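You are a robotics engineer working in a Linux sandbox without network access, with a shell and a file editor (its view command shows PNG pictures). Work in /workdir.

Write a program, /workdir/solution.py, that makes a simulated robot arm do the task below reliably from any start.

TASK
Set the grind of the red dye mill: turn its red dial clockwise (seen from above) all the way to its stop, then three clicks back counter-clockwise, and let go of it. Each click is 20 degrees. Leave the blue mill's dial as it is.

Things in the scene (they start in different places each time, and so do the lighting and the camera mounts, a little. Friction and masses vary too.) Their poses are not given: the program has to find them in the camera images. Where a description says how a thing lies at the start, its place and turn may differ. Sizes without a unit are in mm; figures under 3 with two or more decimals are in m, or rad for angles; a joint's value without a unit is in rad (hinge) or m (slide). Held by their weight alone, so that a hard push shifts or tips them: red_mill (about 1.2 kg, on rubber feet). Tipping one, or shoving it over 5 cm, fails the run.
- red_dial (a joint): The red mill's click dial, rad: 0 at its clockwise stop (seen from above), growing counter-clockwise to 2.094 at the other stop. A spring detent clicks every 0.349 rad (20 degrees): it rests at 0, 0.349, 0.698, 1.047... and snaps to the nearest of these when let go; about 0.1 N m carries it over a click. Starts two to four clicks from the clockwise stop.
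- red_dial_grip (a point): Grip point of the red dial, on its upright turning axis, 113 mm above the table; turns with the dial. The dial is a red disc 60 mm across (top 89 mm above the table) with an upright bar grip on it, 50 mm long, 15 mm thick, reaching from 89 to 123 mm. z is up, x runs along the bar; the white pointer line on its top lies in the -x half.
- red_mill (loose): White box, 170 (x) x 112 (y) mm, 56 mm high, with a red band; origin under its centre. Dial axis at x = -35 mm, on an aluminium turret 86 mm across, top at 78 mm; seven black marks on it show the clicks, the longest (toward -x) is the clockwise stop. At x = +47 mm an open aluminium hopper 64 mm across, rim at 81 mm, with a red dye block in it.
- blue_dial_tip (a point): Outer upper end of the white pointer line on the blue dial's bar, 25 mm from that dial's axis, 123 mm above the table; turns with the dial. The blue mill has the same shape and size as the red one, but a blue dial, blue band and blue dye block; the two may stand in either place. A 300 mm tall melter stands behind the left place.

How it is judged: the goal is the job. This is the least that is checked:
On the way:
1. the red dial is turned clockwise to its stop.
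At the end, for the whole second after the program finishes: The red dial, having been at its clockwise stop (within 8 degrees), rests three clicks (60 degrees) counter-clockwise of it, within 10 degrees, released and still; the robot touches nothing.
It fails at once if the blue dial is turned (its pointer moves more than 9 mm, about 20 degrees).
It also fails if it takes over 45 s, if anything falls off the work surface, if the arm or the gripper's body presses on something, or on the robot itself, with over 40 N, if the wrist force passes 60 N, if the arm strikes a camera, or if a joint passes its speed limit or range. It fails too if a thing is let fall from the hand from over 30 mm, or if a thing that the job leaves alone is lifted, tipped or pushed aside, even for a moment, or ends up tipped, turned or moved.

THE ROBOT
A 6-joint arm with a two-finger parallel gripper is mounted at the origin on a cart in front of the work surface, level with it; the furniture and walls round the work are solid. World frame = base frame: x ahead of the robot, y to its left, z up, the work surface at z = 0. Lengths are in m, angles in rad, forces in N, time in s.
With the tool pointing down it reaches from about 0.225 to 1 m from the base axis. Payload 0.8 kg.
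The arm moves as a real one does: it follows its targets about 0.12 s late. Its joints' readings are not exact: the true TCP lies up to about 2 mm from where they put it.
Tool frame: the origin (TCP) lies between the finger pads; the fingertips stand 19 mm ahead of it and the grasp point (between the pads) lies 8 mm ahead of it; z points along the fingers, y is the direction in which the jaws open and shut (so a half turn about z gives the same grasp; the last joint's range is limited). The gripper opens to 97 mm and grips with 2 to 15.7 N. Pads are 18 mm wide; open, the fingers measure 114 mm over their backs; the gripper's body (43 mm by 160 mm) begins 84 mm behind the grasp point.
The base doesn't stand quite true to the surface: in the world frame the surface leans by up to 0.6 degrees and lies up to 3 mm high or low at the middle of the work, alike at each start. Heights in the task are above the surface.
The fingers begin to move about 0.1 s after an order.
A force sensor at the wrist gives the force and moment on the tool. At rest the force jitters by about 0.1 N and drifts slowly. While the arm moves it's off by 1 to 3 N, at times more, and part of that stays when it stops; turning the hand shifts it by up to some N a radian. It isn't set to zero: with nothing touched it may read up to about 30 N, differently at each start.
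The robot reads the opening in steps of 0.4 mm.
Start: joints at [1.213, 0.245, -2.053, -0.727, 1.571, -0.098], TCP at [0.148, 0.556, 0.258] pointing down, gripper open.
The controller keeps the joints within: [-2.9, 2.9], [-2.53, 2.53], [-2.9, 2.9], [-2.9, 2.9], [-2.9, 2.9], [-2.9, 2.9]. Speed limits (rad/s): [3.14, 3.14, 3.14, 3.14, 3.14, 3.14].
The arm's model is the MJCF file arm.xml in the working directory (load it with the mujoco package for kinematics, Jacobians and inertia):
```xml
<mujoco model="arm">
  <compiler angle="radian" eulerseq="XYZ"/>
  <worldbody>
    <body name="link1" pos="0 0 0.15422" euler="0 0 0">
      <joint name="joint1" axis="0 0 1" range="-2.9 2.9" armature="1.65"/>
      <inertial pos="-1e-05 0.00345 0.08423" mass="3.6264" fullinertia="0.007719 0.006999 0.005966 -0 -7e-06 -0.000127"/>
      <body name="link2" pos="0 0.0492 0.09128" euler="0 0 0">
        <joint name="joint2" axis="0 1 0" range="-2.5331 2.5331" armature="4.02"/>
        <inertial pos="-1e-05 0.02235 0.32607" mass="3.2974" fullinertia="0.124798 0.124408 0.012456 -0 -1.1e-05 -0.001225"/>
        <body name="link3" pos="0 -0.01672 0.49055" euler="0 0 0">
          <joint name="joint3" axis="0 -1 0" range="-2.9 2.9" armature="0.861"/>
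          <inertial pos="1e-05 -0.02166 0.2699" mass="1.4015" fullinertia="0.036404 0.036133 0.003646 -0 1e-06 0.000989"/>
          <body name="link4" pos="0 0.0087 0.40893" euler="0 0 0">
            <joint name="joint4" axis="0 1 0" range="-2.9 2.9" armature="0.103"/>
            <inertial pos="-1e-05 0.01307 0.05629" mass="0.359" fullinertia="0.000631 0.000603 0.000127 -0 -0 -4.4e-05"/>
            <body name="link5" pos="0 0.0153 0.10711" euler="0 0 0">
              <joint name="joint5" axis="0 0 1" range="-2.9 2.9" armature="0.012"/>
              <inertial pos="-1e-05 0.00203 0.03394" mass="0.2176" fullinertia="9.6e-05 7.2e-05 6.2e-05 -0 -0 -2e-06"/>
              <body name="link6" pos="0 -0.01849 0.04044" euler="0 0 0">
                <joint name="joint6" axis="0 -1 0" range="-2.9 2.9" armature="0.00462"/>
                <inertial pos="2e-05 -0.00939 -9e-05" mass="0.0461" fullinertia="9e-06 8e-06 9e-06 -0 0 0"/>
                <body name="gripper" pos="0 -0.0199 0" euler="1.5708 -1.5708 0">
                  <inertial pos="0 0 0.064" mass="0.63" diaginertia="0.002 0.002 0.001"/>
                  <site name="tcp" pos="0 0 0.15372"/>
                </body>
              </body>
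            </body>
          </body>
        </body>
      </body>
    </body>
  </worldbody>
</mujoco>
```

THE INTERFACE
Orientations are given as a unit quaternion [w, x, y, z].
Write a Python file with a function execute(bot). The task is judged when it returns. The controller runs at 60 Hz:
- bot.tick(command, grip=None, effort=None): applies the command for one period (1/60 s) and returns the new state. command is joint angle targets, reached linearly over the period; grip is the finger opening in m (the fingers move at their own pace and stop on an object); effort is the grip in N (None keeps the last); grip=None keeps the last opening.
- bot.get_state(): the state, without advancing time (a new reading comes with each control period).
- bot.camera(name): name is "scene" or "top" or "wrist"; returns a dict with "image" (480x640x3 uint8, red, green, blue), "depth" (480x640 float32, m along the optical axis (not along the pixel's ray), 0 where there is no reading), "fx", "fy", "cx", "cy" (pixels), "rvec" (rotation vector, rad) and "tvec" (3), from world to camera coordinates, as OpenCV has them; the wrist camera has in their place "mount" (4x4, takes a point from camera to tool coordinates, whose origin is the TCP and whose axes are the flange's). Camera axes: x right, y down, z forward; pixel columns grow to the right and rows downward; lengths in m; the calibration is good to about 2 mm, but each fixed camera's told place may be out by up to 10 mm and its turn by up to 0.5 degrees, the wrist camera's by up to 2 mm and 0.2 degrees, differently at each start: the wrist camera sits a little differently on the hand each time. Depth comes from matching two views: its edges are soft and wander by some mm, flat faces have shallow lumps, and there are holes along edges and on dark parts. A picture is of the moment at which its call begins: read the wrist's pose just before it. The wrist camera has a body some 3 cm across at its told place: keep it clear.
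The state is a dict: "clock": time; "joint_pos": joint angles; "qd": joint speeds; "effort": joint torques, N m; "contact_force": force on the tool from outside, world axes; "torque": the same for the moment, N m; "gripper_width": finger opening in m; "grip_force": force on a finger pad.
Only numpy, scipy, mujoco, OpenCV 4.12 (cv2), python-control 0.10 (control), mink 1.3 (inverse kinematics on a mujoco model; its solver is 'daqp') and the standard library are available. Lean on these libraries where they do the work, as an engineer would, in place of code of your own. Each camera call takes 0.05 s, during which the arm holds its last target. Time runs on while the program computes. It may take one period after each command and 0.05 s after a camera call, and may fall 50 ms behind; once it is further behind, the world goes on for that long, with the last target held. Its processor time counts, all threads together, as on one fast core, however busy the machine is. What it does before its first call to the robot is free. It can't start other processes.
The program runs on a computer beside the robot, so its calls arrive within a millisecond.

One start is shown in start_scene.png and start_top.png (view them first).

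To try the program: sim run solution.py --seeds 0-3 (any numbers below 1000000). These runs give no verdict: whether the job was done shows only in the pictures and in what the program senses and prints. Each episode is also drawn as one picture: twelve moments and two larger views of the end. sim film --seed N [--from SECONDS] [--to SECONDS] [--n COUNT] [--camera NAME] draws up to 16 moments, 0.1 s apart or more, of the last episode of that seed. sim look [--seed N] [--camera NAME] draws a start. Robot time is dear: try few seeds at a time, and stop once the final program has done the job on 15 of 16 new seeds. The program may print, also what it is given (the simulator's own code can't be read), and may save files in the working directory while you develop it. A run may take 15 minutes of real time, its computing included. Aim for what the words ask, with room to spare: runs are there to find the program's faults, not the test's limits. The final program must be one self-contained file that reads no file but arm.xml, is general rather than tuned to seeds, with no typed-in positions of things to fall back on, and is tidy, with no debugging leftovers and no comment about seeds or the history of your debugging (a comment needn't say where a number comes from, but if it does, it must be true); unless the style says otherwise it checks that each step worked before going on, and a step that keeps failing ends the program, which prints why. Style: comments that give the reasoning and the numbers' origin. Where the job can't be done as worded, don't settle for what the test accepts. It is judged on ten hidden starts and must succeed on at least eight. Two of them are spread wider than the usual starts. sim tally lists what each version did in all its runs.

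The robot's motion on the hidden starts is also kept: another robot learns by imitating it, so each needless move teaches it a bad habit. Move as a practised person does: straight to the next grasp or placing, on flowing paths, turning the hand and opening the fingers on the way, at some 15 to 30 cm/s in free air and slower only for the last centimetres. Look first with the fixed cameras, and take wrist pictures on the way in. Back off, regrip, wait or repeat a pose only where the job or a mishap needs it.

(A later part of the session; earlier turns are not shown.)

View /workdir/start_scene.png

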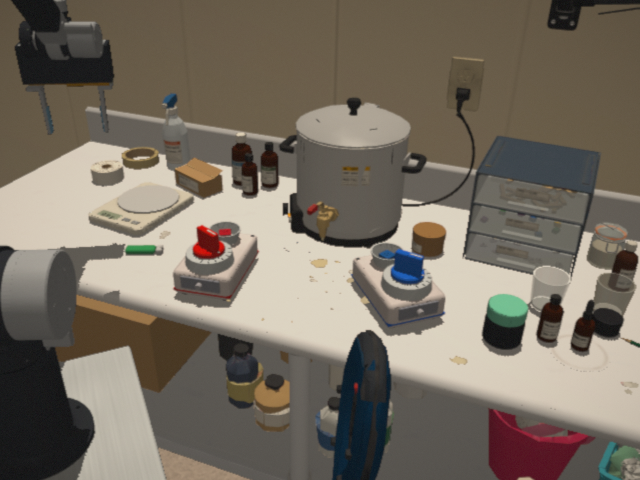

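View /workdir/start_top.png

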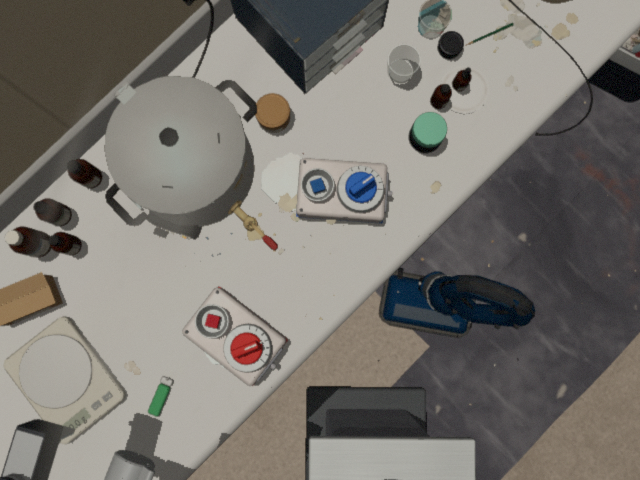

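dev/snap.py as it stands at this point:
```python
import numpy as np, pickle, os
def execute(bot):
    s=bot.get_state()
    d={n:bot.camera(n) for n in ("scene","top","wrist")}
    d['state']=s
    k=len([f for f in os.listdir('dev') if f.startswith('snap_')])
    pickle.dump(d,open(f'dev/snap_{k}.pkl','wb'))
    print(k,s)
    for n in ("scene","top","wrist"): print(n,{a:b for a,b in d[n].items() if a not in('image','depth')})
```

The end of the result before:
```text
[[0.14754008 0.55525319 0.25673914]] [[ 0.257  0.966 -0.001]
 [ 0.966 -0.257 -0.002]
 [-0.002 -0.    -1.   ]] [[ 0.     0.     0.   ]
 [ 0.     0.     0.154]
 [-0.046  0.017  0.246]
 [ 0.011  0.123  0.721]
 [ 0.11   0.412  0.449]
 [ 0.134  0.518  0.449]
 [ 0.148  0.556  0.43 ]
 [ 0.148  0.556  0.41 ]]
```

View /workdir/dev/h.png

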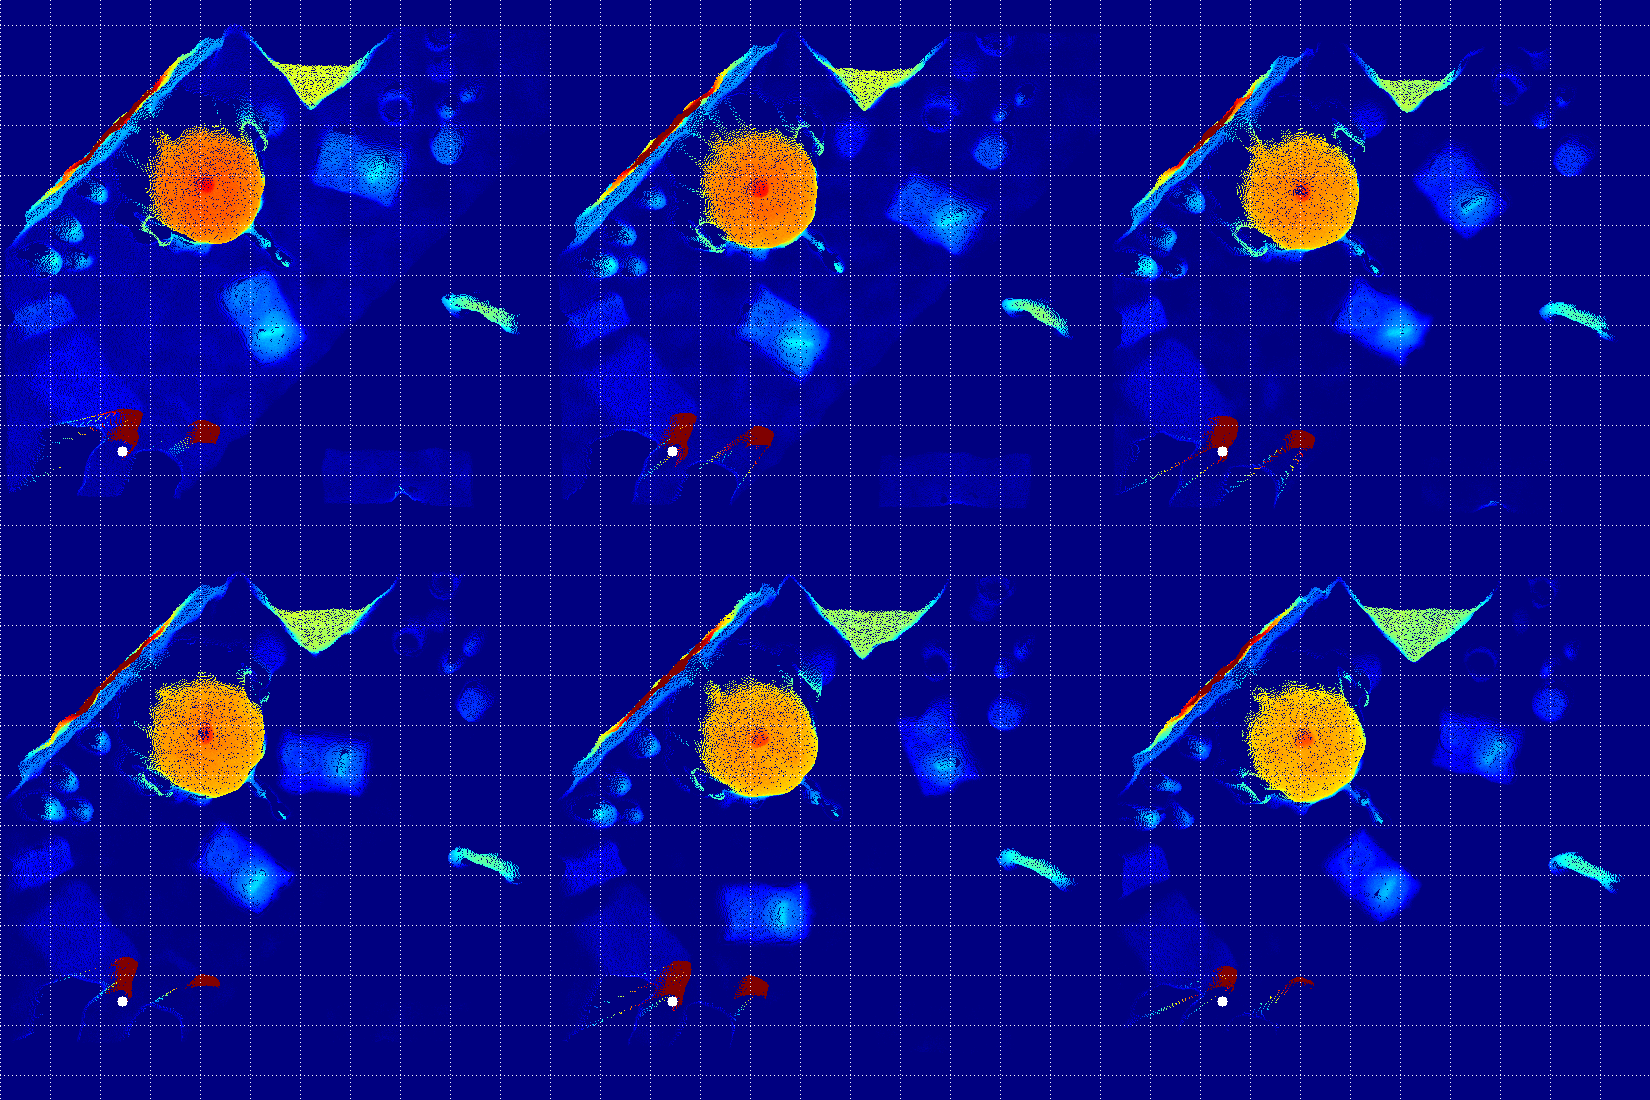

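```bash
cd /workdir; cat > solution.py <<'E'
"""Set the red dye mill's dial: clockwise to its stop, three clicks back, let go.

The top camera finds the dial and the wrist camera refines it on the way down.
The hand pinches the dial's bar from above with the last joint on the dial's
axis, so the whole turn is a twist of the wrist. The pictures say where the stop
should be, the wrist's moment says when it is reached, and a last picture on the
way up confirms the setting.

Headings are angles about world z, counter-clockwise seen from above.
"""
from dataclasses import dataclass

import cv2
import mink
import mujoco
import numpy as np
from scipy.optimize import least_squares

# The mill, from the task's description (m, rad; heights above the table).
DISC_RADIUS = 0.030
DISC_BOTTOM, DISC_TOP, BAR_TOP = 0.078, 0.089, 0.123
BAR_LENGTH, BAR_THICKNESS = 0.050, 0.015
HOPPER_OFFSET = 0.082       # dial at x = -35 mm, hopper at x = +47 mm
BLOCK_TOP = 0.075           # estimate: the dye block lies a little below the 81 mm rim
CLICK = np.radians(20)
CLICKS_WANTED = 3

# The robot, from its description.
DT = 1 / 60
LAG = 0.12                  # the arm follows its targets this late
FINGERTIP = 0.019           # fingertips ahead of the TCP
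GRIP_EFFORT = 15.7          # full grip: the pads must carry the clicks' moment

GRASP_HEIGHT = DISC_TOP + 0.010 + FINGERTIP
CRUISE_HEIGHT = 0.24
LOOK_HEIGHT = 0.20
LEAVE_HEIGHT = 0.19
OPENING = 0.055


class Failure(Exception):
    """A step did not work; the message says why."""


def wrap(angle):
    return (angle + np.pi) % (2 * np.pi) - np.pi


def unit(heading):
    return np.array([np.cos(heading), np.sin(heading)])


def ease(u):
    """Minimum-jerk blend from 0 to 1."""
    u = np.clip(u, 0, 1)
    return u ** 3 * (10 - 15 * u + 6 * u ** 2)


# ---------------------------------------------------------------- seeing

@dataclass
class Dial:
    centre: np.ndarray      # world x, y of the turning axis
    table: float            # world z of the table under it
    pointer: float          # heading of the white line
    stop: float             # heading the line has at the clockwise stop

    @property
    def angle(self):
        return wrap(self.pointer - self.stop)

    @property
    def clicks(self):
        return round(self.angle / CLICK)


class View:
    """A picture with its camera's pose in the world."""

    def __init__(self, shot, tool_pose=None):
        self.shot = shot
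        if tool_pose is None:
            self.rotation = cv2.Rodrigues(shot["rvec"])[0].T
            self.origin = -self.rotation @ shot["tvec"]
        else:
            pose = tool_pose @ shot["mount"]
            self.rotation, self.origin = pose[:3, :3], pose[:3, 3]

    def rays(self, pixels):
        """World directions of (column, row) pixels, scaled to unit depth."""
        s = self.shot
        xy = (pixels - [s["cx"], s["cy"]]) / [s["fx"], s["fy"]]
        return np.column_stack([xy, np.ones(len(xy))]) @ self.rotation.T

    def on_level(self, pixels, z):
        """World x, y where the pixels' rays reach height z (one height or several)."""
        rays = self.rays(pixels)
        drop = np.asarray(z)[..., None, None] - self.origin[2]
        return self.origin[:2] + drop * rays[:, :2] / rays[:, 2:]

    def heights(self, pixels):
        """World z of those of the pixels that have a depth reading."""
        depth = self.shot["depth"][pixels[:, 1], pixels[:, 0]]
        return (self.origin[2] + depth * self.rays(pixels)[:, 2])[depth > 0]


@dataclass
class Blob:
    pixels: np.ndarray
    centre: np.ndarray
    area: float


def red_blobs(view):
    """Red patches at about the mill's height, measured on the level of the disc."""
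    red, green, blue = cv2.split(view.shot["image"])
    # A ratio holds in light and in shadow; the floor keeps out noise in black parts.
    mask = (cv2.max(green, blue) < red // 2) & (red > 35)
    count, labels, stats, _ = cv2.connectedComponentsWithStats(mask.astype(np.uint8))
    pixel_size = (view.origin[2] - DISC_TOP) / view.shot["fx"]
    blobs = []
    for label in 1 + np.flatnonzero(stats[1:, cv2.CC_STAT_AREA] * pixel_size ** 2 > 1e-4):
        x, y, w, h, _ = stats[label]
        pixels = np.argwhere(labels[y:y + h, x:x + w] == label)[:, ::-1] + [x, y]
        heights = view.heights(pixels)
        if len(heights) and not 0.04 < np.median(heights) < 0.15:
            continue
        hull = view.on_level(cv2.convexHull(pixels.astype(np.int32))[:, 0], DISC_TOP)
        blobs.append(Blob(pixels, view.on_level(pixels, DISC_TOP).mean(axis=0),
                          cv2.contourArea(hull.astype(np.float32))))
    return blobs


def outline_and_line(view, blob):
    """Pixels of a dial's outline and of the white line within it (None if it has none)."""
    size = 2 * int(0.004 * view.shot["fx"] / (view.origin[2] - BAR_TOP)) + 3
    corner = blob.pixels.min(axis=0) - size
    local = blob.pixels - corner
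    mask = np.zeros(local.max(axis=0)[::-1] + size + 1, np.uint8)
    mask[local[:, 1], local[:, 0]] = 1
    # Closing with a disc some 8 mm across fills in the line, which is thinner than that.
    whole = cv2.morphologyEx(mask, cv2.MORPH_CLOSE,
                             cv2.getStructuringElement(cv2.MORPH_ELLIPSE, (size, size)))
    count, labels, stats, _ = cv2.connectedComponentsWithStats(whole - mask)
    if count < 2:
        return None
    line = np.argwhere(labels == 1 + stats[1:, cv2.CC_STAT_AREA].argmax())[:, ::-1]
    outline = max(cv2.findContours(whole, cv2.RETR_EXTERNAL, cv2.CHAIN_APPROX_NONE)[0], key=len)
    return outline[::1 + len(outline) // 120, 0] + corner, line + corner


def fit_dial(view, blob, table):
    """Fit disc and bar to a red patch; returns (centre, pointer heading) or None."""
    parts = outline_and_line(view, blob)
    if parts is None:
        return None
    outline, line = parts
    # A ray through the outline grazes the disc or the bar at some height.
    by_disc = view.on_level(outline, table + np.linspace(DISC_BOTTOM, DISC_TOP, 3))
    by_bar = view.on_level(outline, table + np.linspace(DISC_TOP, BAR_TOP, 8))
    line = view.on_level(line[::1 + len(line) // 40], table + BAR_TOP)

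    def misfit(params):
        centre, heading, bleed = params[:2], params[2], params[3]
        axes = np.column_stack([unit(heading), unit(heading + np.pi / 2)])
        disc = np.linalg.norm(by_disc - centre, axis=2).min(axis=0) - DISC_RADIUS
        bar = np.abs((by_bar - centre) @ axes) - [BAR_LENGTH / 2, BAR_THICKNESS / 2]
        edge = np.minimum(disc, bar.max(axis=2).min(axis=0)) - bleed
        return np.concatenate([edge, (line - centre) @ axes[:, 1]])

    dx, dy = line.mean(axis=0) - blob.centre
    fit = least_squares(misfit, [*blob.centre, np.arctan2(dy, dx), 0], loss="soft_l1",
                        f_scale=0.001, x_scale=[1, 1, 40, 1], xtol=1e-4, max_nfev=15)
    centre, heading, bleed = fit.x[:2], fit.x[2], fit.x[3]
    along = (line.mean(axis=0) - centre) @ unit(heading)
    if np.median(np.abs(fit.fun)) > 0.0015 or abs(bleed) > 0.004 or not 0.005 < along < 0.022:
        return None
    return centre, heading


def find_dial(view, table=None, near=None):
    """The red dial in a view, or None."""
    blobs = red_blobs(view)
    disc_area = np.pi * DISC_RADIUS ** 2
    for blob in sorted(blobs, key=lambda b: -b.area):
        if not 0.6 < blob.area / disc_area < 1.8:
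            continue
        if near is not None and np.linalg.norm(blob.centre - near) > 0.05:
            continue
        level = table_level(view, blob) if table is None else table
        fit = fit_dial(view, blob, level)
        if fit is None:
            continue
        centre, pointer = fit
        # The stop mark points straight away from the hopper, which the dye block shows.
        blocks = [centre - view.on_level(b.pixels, level + BLOCK_TOP).mean(axis=0) for b in blobs]
        away = min(blocks, key=lambda v: abs(np.linalg.norm(v) - HOPPER_OFFSET))
        if abs(np.linalg.norm(away) - HOPPER_OFFSET) < 0.015:
            return Dial(centre, level, pointer, np.arctan2(away[1], away[0]))
    return None


def table_level(view, blob):
    return 0.0
E
cat > dev/t.py <<'E'
import sys,pickle,time;sys.path.insert(0,'.')
from solution import *
for k in range(6):
    d=pickle.load(open(f'dev/snap_{k}.pkl','rb'));t=time.time();r=find_dial(View(d['top']),0.)
    print(r, r and np.degrees(r.angle),time.time()-t)
E
python3 dev/t.py
```

```text
Dial(centre=array([0.7098953 , 0.04556718]), table=0.0, pointer=np.float64(-0.7937402450604826), stop=np.float64(-1.8402981360680237)) 59.963350170844535 0.0364229679107666
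Dial(centre=array([0.36397399, 0.3041708 ]), table=0.0, pointer=np.float64(-1.4216881602184521), stop=np.float64(-2.157984845314178)) 42.186692525458135 0.01864314079284668
Dial(centre=array([0.38964667, 0.20229554]), table=0.0, pointer=np.float64(-1.3226532252406809), stop=np.float64(-2.0500689745304674)) 41.67785238565117 0.014901161193847656
Dial(centre=array([0.61967474, 0.1166463 ]), table=0.0, pointer=np.float64(-0.25066237715518536), stop=np.float64(-1.6494568747057659)) 80.14502111577085 0.014983177185058594
Dial(centre=array([0.32469195, 0.33293499]), table=0.0, pointer=np.float64(-0.16719029064277113), stop=np.float64(-1.5446386758752801)) 78.92197897093313 0.015688419342041016
Dial(centre=array([0.64535966, 0.01458178]), table=0.0, pointer=np.float64(-0.7784747274269004), stop=np.float64(-1.8178380386422575)) 59.551131113382276 0.014553070068359375
```

```bash
cd /workdir; python3 - <<'E'
s=open('solution.py').read()
s=s[:s.index('def table_level')]
s+='''def table_level(view, blob):
    """World z of the table, from the depth of the turret and disc."""
    heights = view.heights(blob.pixels)
    return np.percentile(heights, 25) - DISC_TOP if len(heights) > 100 else 0.0


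# ---------------------------------------------------------------- moving

class Arm:
    """Streams poses of the downward-pointing hand: TCP position and heading of tool x."""

    def __init__(self, bot):
        model = mujoco.MjModel.from_xml_path("arm.xml")
        self.bot = bot
        self.target = mink.Configuration(model)
        self.measured = mink.Configuration(model)
        self.task = mink.FrameTask("tcp", "site", position_cost=1.0, orientation_cost=0.3)
        self.limits = [mink.ConfigurationLimit(model)]
        self.state = bot.get_state()
        self.target.update(self.state["joint_pos"])
        self.position, self.heading = self.pose()[:3, 3], self.true_heading()

    def pose(self):
        self.measured.update(self.state["joint_pos"])
        return self.measured.get_transform_frame_to_world("tcp", "site").as_matrix()

    def true_heading(self):
        pose = self.pose()
        return np.arctan2(pose[1, 0], pose[0, 0])

    def step(self, position=None, heading=None, grip=None):
        if position is not None:
            self.position = np.array(position)
        if heading is not None:
            self.heading = heading
        down = mink.SO3.from_z_radians(self.heading) @ mink.SO3.from_x_radians(np.pi)
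        self.task.set_target(mink.SE3.from_rotation_and_translation(down, self.position))
        for _ in range(2):
            velocity = mink.solve_ik(self.target, [self.task], DT, "daqp", 1e-8, limits=self.limits)
            self.target.integrate_inplace(velocity, DT)
        self.state = self.bot.tick(self.target.q, grip=grip, effort=GRIP_EFFORT)

    def wrist_view(self):
        self.state = self.bot.get_state()
        pose = self.pose()
        return View(self.bot.camera("wrist"), pose)


def progress(length, speed, rise, fall):
    """Distance covered at each period of a move with smooth speed ramps (rise, fall in s)."""
    ramps = speed * (rise + fall) / 2
    duration = rise + fall + max(length - ramps, 0) / speed
    t = np.arange(DT, duration, DT)
    covered = np.cumsum(ease(t / rise) * ease((duration - t) / fall))
    return length * covered / covered[-1]


def approach_path(start, goal):
    """Points, one per period: straight over, round a corner, straight down."""
    corner = np.array([*goal[:2], CRUISE_HEIGHT])
    back = start - corner
    enter = corner + back * min(1, 0.10 / np.linalg.norm(back))
    leave = corner - [0, 0, 0.06]
    u = np.linspace(0, 1, 30)[:, None]
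    points = np.vstack([start, (1 - u) ** 2 * enter + 2 * u * (1 - u) * corner + u ** 2 * leave, goal])
    along = np.r_[0, np.cumsum(np.linalg.norm(np.diff(points, axis=0), axis=1))]
    covered = progress(along[-1], 0.28, 0.5, 1.6)
    return np.column_stack([np.interp(covered, along, axis) for axis in points.T])


def execute(bot):
    arm = Arm(bot)
    dial = find_dial(View(bot.camera("top")), 0.0)
    print(dial, np.degrees(dial.angle))
    h0 = arm.heading
    h1 = h0 + wrap(2 * (dial.pointer - h0)) / 2
    goal = np.array([*dial.centre, GRASP_HEIGHT])
    path = approach_path(arm.position, goal)
    n = np.argmax(path[:, 2] < 0.21)
    looks = [0.225, 0.205, 0.175]
    shift = np.zeros(4); want = np.zeros(4)
    for i, p in enumerate(path):
        shift += (want - shift) * 0.15
        arm.step(p + shift[:3], h0 + (h1 - h0) * ease(i / n) + shift[3], OPENING)
        if looks and arm.pose()[2, 3] < looks[0]:
            looks.pop(0)
            seen = find_dial(arm.wrist_view(), near=dial.centre)
            print(arm.pose()[:3, 3], seen, seen and np.degrees(seen.angle))
            if seen:
                want = np.r_[seen.centre - goal[:2], seen.table, wrap(2 * (seen.pointer - h1)) / 2]
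    for i in range(10): arm.step()
    arm.wrist_view()
    for i in range(50): arm.step(grip=0.0)
    arm.wrist_view()
    h = arm.heading
    t0 = arm.state["torque"][2]
    for a in progress(dial.clicks * CLICK + np.radians(12), 0.7, 0.3, 1.0):
        arm.step(heading=h - a)
    for i in range(20): arm.step()
    arm.wrist_view()
    h2 = arm.heading
    for a in progress(np.radians(72), 0.9, 0.3, 0.4):
        arm.step(heading=h2 + a)
    for i in range(15): arm.step()
    for i in range(30): arm.step(grip=OPENING)
    p = arm.position
    for a in progress(0.07, 0.2, 0.3, 0.4):
        arm.step(p + [0, 0, a])
    seen = find_dial(arm.wrist_view(), near=dial.centre)
    print(seen, seen and np.degrees(seen.angle))
'''
open('solution.py','w').write(s)
E
cat > dev/wrap.txt <<'E'

_execute = execute
def execute(bot):
    import pickle, os, time
    log=[];shots=[]
    class B:
        def tick(s,c,grip=None,effort=None):
            st=bot.tick(c,grip=grip,effort=effort);log.append((np.array(c),grip,st));return st
        def get_state(s): return bot.get_state()
        def camera(s,n):
            st=bot.get_state();r=bot.camera(n);shots.append((n,st,r));return r
    try: _execute(B())
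    finally:
        name='dev/log_%d.pkl'%time.time_ns();pickle.dump((log,shots),open(name,'wb'));print(name)
E
cat > dev/run.sh <<'E'
cd /workdir; cat solution.py dev/wrap.txt > dev/logged.py; sim run dev/logged.py --seeds $1
E
cat > dev/p.py <<'E'
import sys,pickle,numpy as np,mujoco,cv2,glob
m=mujoco.MjModel.from_xml_path('arm.xml');d=mujoco.MjData(m)
def fk(q):
    d.qpos=q;mujoco.mj_kinematics(m,d);T=np.eye(4);T[:3,:3]=d.site_xmat.reshape(3,3);T[:3,3]=d.site_xpos[0];return T
def plot(t,ys,title):
    im=np.full((190,950,3),255,np.uint8);lo=min(np.min(y) for y in ys);hi=max(np.max(y) for y in ys)+1e-9
    X=lambda t_:(60+t_/t[-1]*880);Y=lambda y:180-(y-lo)/(hi-lo)*165
    for s in np.arange(0,t[-1],.5): cv2.line(im,(int(X(s)),0),(int(X(s)),190),(225,)*3 if s%1 else (190,)*3)
    for v in np.linspace(lo,hi,5): cv2.line(im,(60,int(Y(v))),(950,int(Y(v))),(225,)*3);cv2.putText(im,'%.3g'%v,(0,int(Y(v))+4),0,.4,0)
    for y,c in zip(ys,[(0,0,220),(0,150,0),(220,0,0)]): cv2.polylines(im,[np.int32(np.c_[X(t),Y(y)])],0,c,1,cv2.LINE_AA)
    cv2.putText(im,title,(70,14),0,.5,0);return im
if __name__=='__main__':
  cols=[];S=[]
  for f in sorted(glob.glob('dev/log_*'))[-int(sys.argv[1]):]:
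    log,shots=pickle.load(open(f,'rb'));st=[l[2] for l in log];g=lambda k:np.array([s[k] for s in st]);t=g('clock')
    T=np.array([fk(q) for q in g('joint_pos')]);C=np.array([fk(l[0]) for l in log]);hd=lambda T:np.degrees(np.unwrap(np.arctan2(T[:,1,0],T[:,0,0])))
    F=g('contact_force');M=g('torque')
    cols.append(np.vstack([plot(t,[np.linalg.norm(np.gradient(T[:,:3,3],t,axis=0),axis=1)],'speed '+f),plot(t,[hd(C),hd(T)],'heading'),plot(t,list((F-F[0]).T),'F'),plot(t,[M[:,2]-M[0,2]],'Mz'),plot(t,[np.minimum(g('gripper_width'),.025)*1e3,g('grip_force')],'width, gripF'),plot(t,list(np.clip((T-C)[:,:3,3].T*1e3,-3,3)),'track mm')]))
    S+=[s[2]['image'][...,::-1] for s in shots if s[0]=='wrist']
  cv2.imwrite('dev/plot.png',np.hstack(cols))
  while len(S)%4:S.append(S[0]*0)
  cv2.imwrite('dev/shots.png',np.vstack([np.hstack(S[i:i+4]) for i in range(0,len(S),4)]))
E
sh dev/run.sh 0-1; python3 dev/p.py 2
```

View /workdir/dev/plot.png

View /workdir/dev/shots.png

```text
seed 0: ran (12.82 s)
  peaks (forces smoothed over 0.04 s; joint_speed as a share of its limit): {'wrist_N': 9.8, 'joint_speed': 0.29}
  printed:
    Dial(centre=array([0.61966201, 0.11665331]), table=0.0, pointer=np.float64(-0.25023798618719356), stop=np.float64(-1.6496175201126608)) 80.17854123091347
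    [0.60250032 0.13013567 0.22300314] Dial(centre=array([0.61297947, 0.11803524]), table=np.float64(0.0007610128027273066), pointer=np.float64(-0.2818485408815524), stop=np.float64(-1.6661542368031144)) 79.31487393222578
    [0.61214405 0.12017814 0.20459852] Dial(centre=array([0.61305801, 0.11820725]), table=np.float64(0.0009275624439364083), pointer=np.float64(-0.2500606036533312), stop=np.float64(-1.6689608123176214)) 81.29699350669567
    [0.61711906 0.11798377 0.17296448] Dial(centre=array([0.61301292, 0.11807021]), table=np.float64(0.001100550846074147), pointer=np.float64(-0.24582430821830387), stop=np.float64(-1.6727682645554802)) 81.75786629982022
    Dial(centre=array([0.61303413, 0.11872906]), table=np.float64(0.0010075020602053342), pointer=np.float64(-0.6014824378124529), stop=np.float64(-1.8356261276985217)) 70.71122474317404
    dev/log_1799225298911412875.pkl
seed 1: ran (11.05 s)
  peaks (forces smoothed over 0.04 s; joint_speed as a share of its limit): {'wrist_N': 17.27, 'joint_speed': 0.35}
  printed:
    Dial(centre=array([0.38971347, 0.2022936 ]), table=0.0, pointer=np.float64(-1.3265387099594061), stop=np.float64(-2.0493335325705404)) 41.413092789524995
    [0.38284881 0.21743203 0.22275674] Dial(centre=array([0.39366258, 0.18745595]), table=np.float64(0.003703722716845159), pointer=np.float64(-1.3379312277358124), stop=np.float64(-2.065143650142863)) 41.66620261340885
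    [0.38886941 0.20615107 0.20325452] Dial(centre=array([0.39370351, 0.18766541]), table=np.float64(0.003764751779332165), pointer=np.float64(-1.3491770347436425), stop=np.float64(-2.1056552821906207)) 43.34301087216498
    [0.39519446 0.1927181  0.17432575] Dial(centre=array([0.39369667, 0.18782334]), table=np.float64(0.003765894151772614), pointer=np.float64(-1.3707965232029513), stop=np.float64(-2.1149339808628973)) 42.63593570150989
    Dial(centre=array([0.39098732, 0.18655354]), table=np.float64(0.003866725348155242), pointer=np.float64(-1.0192372358194735), stop=np.float64(-2.214674249192652)) 68.49349554000726
    dev/log_1799225296673317333.pkl
seed 0 drawn, picture: /workdir/pics/film_8_0.png
seed 1 drawn, picture: /workdir/pics/film_8_1.png
2 run
```

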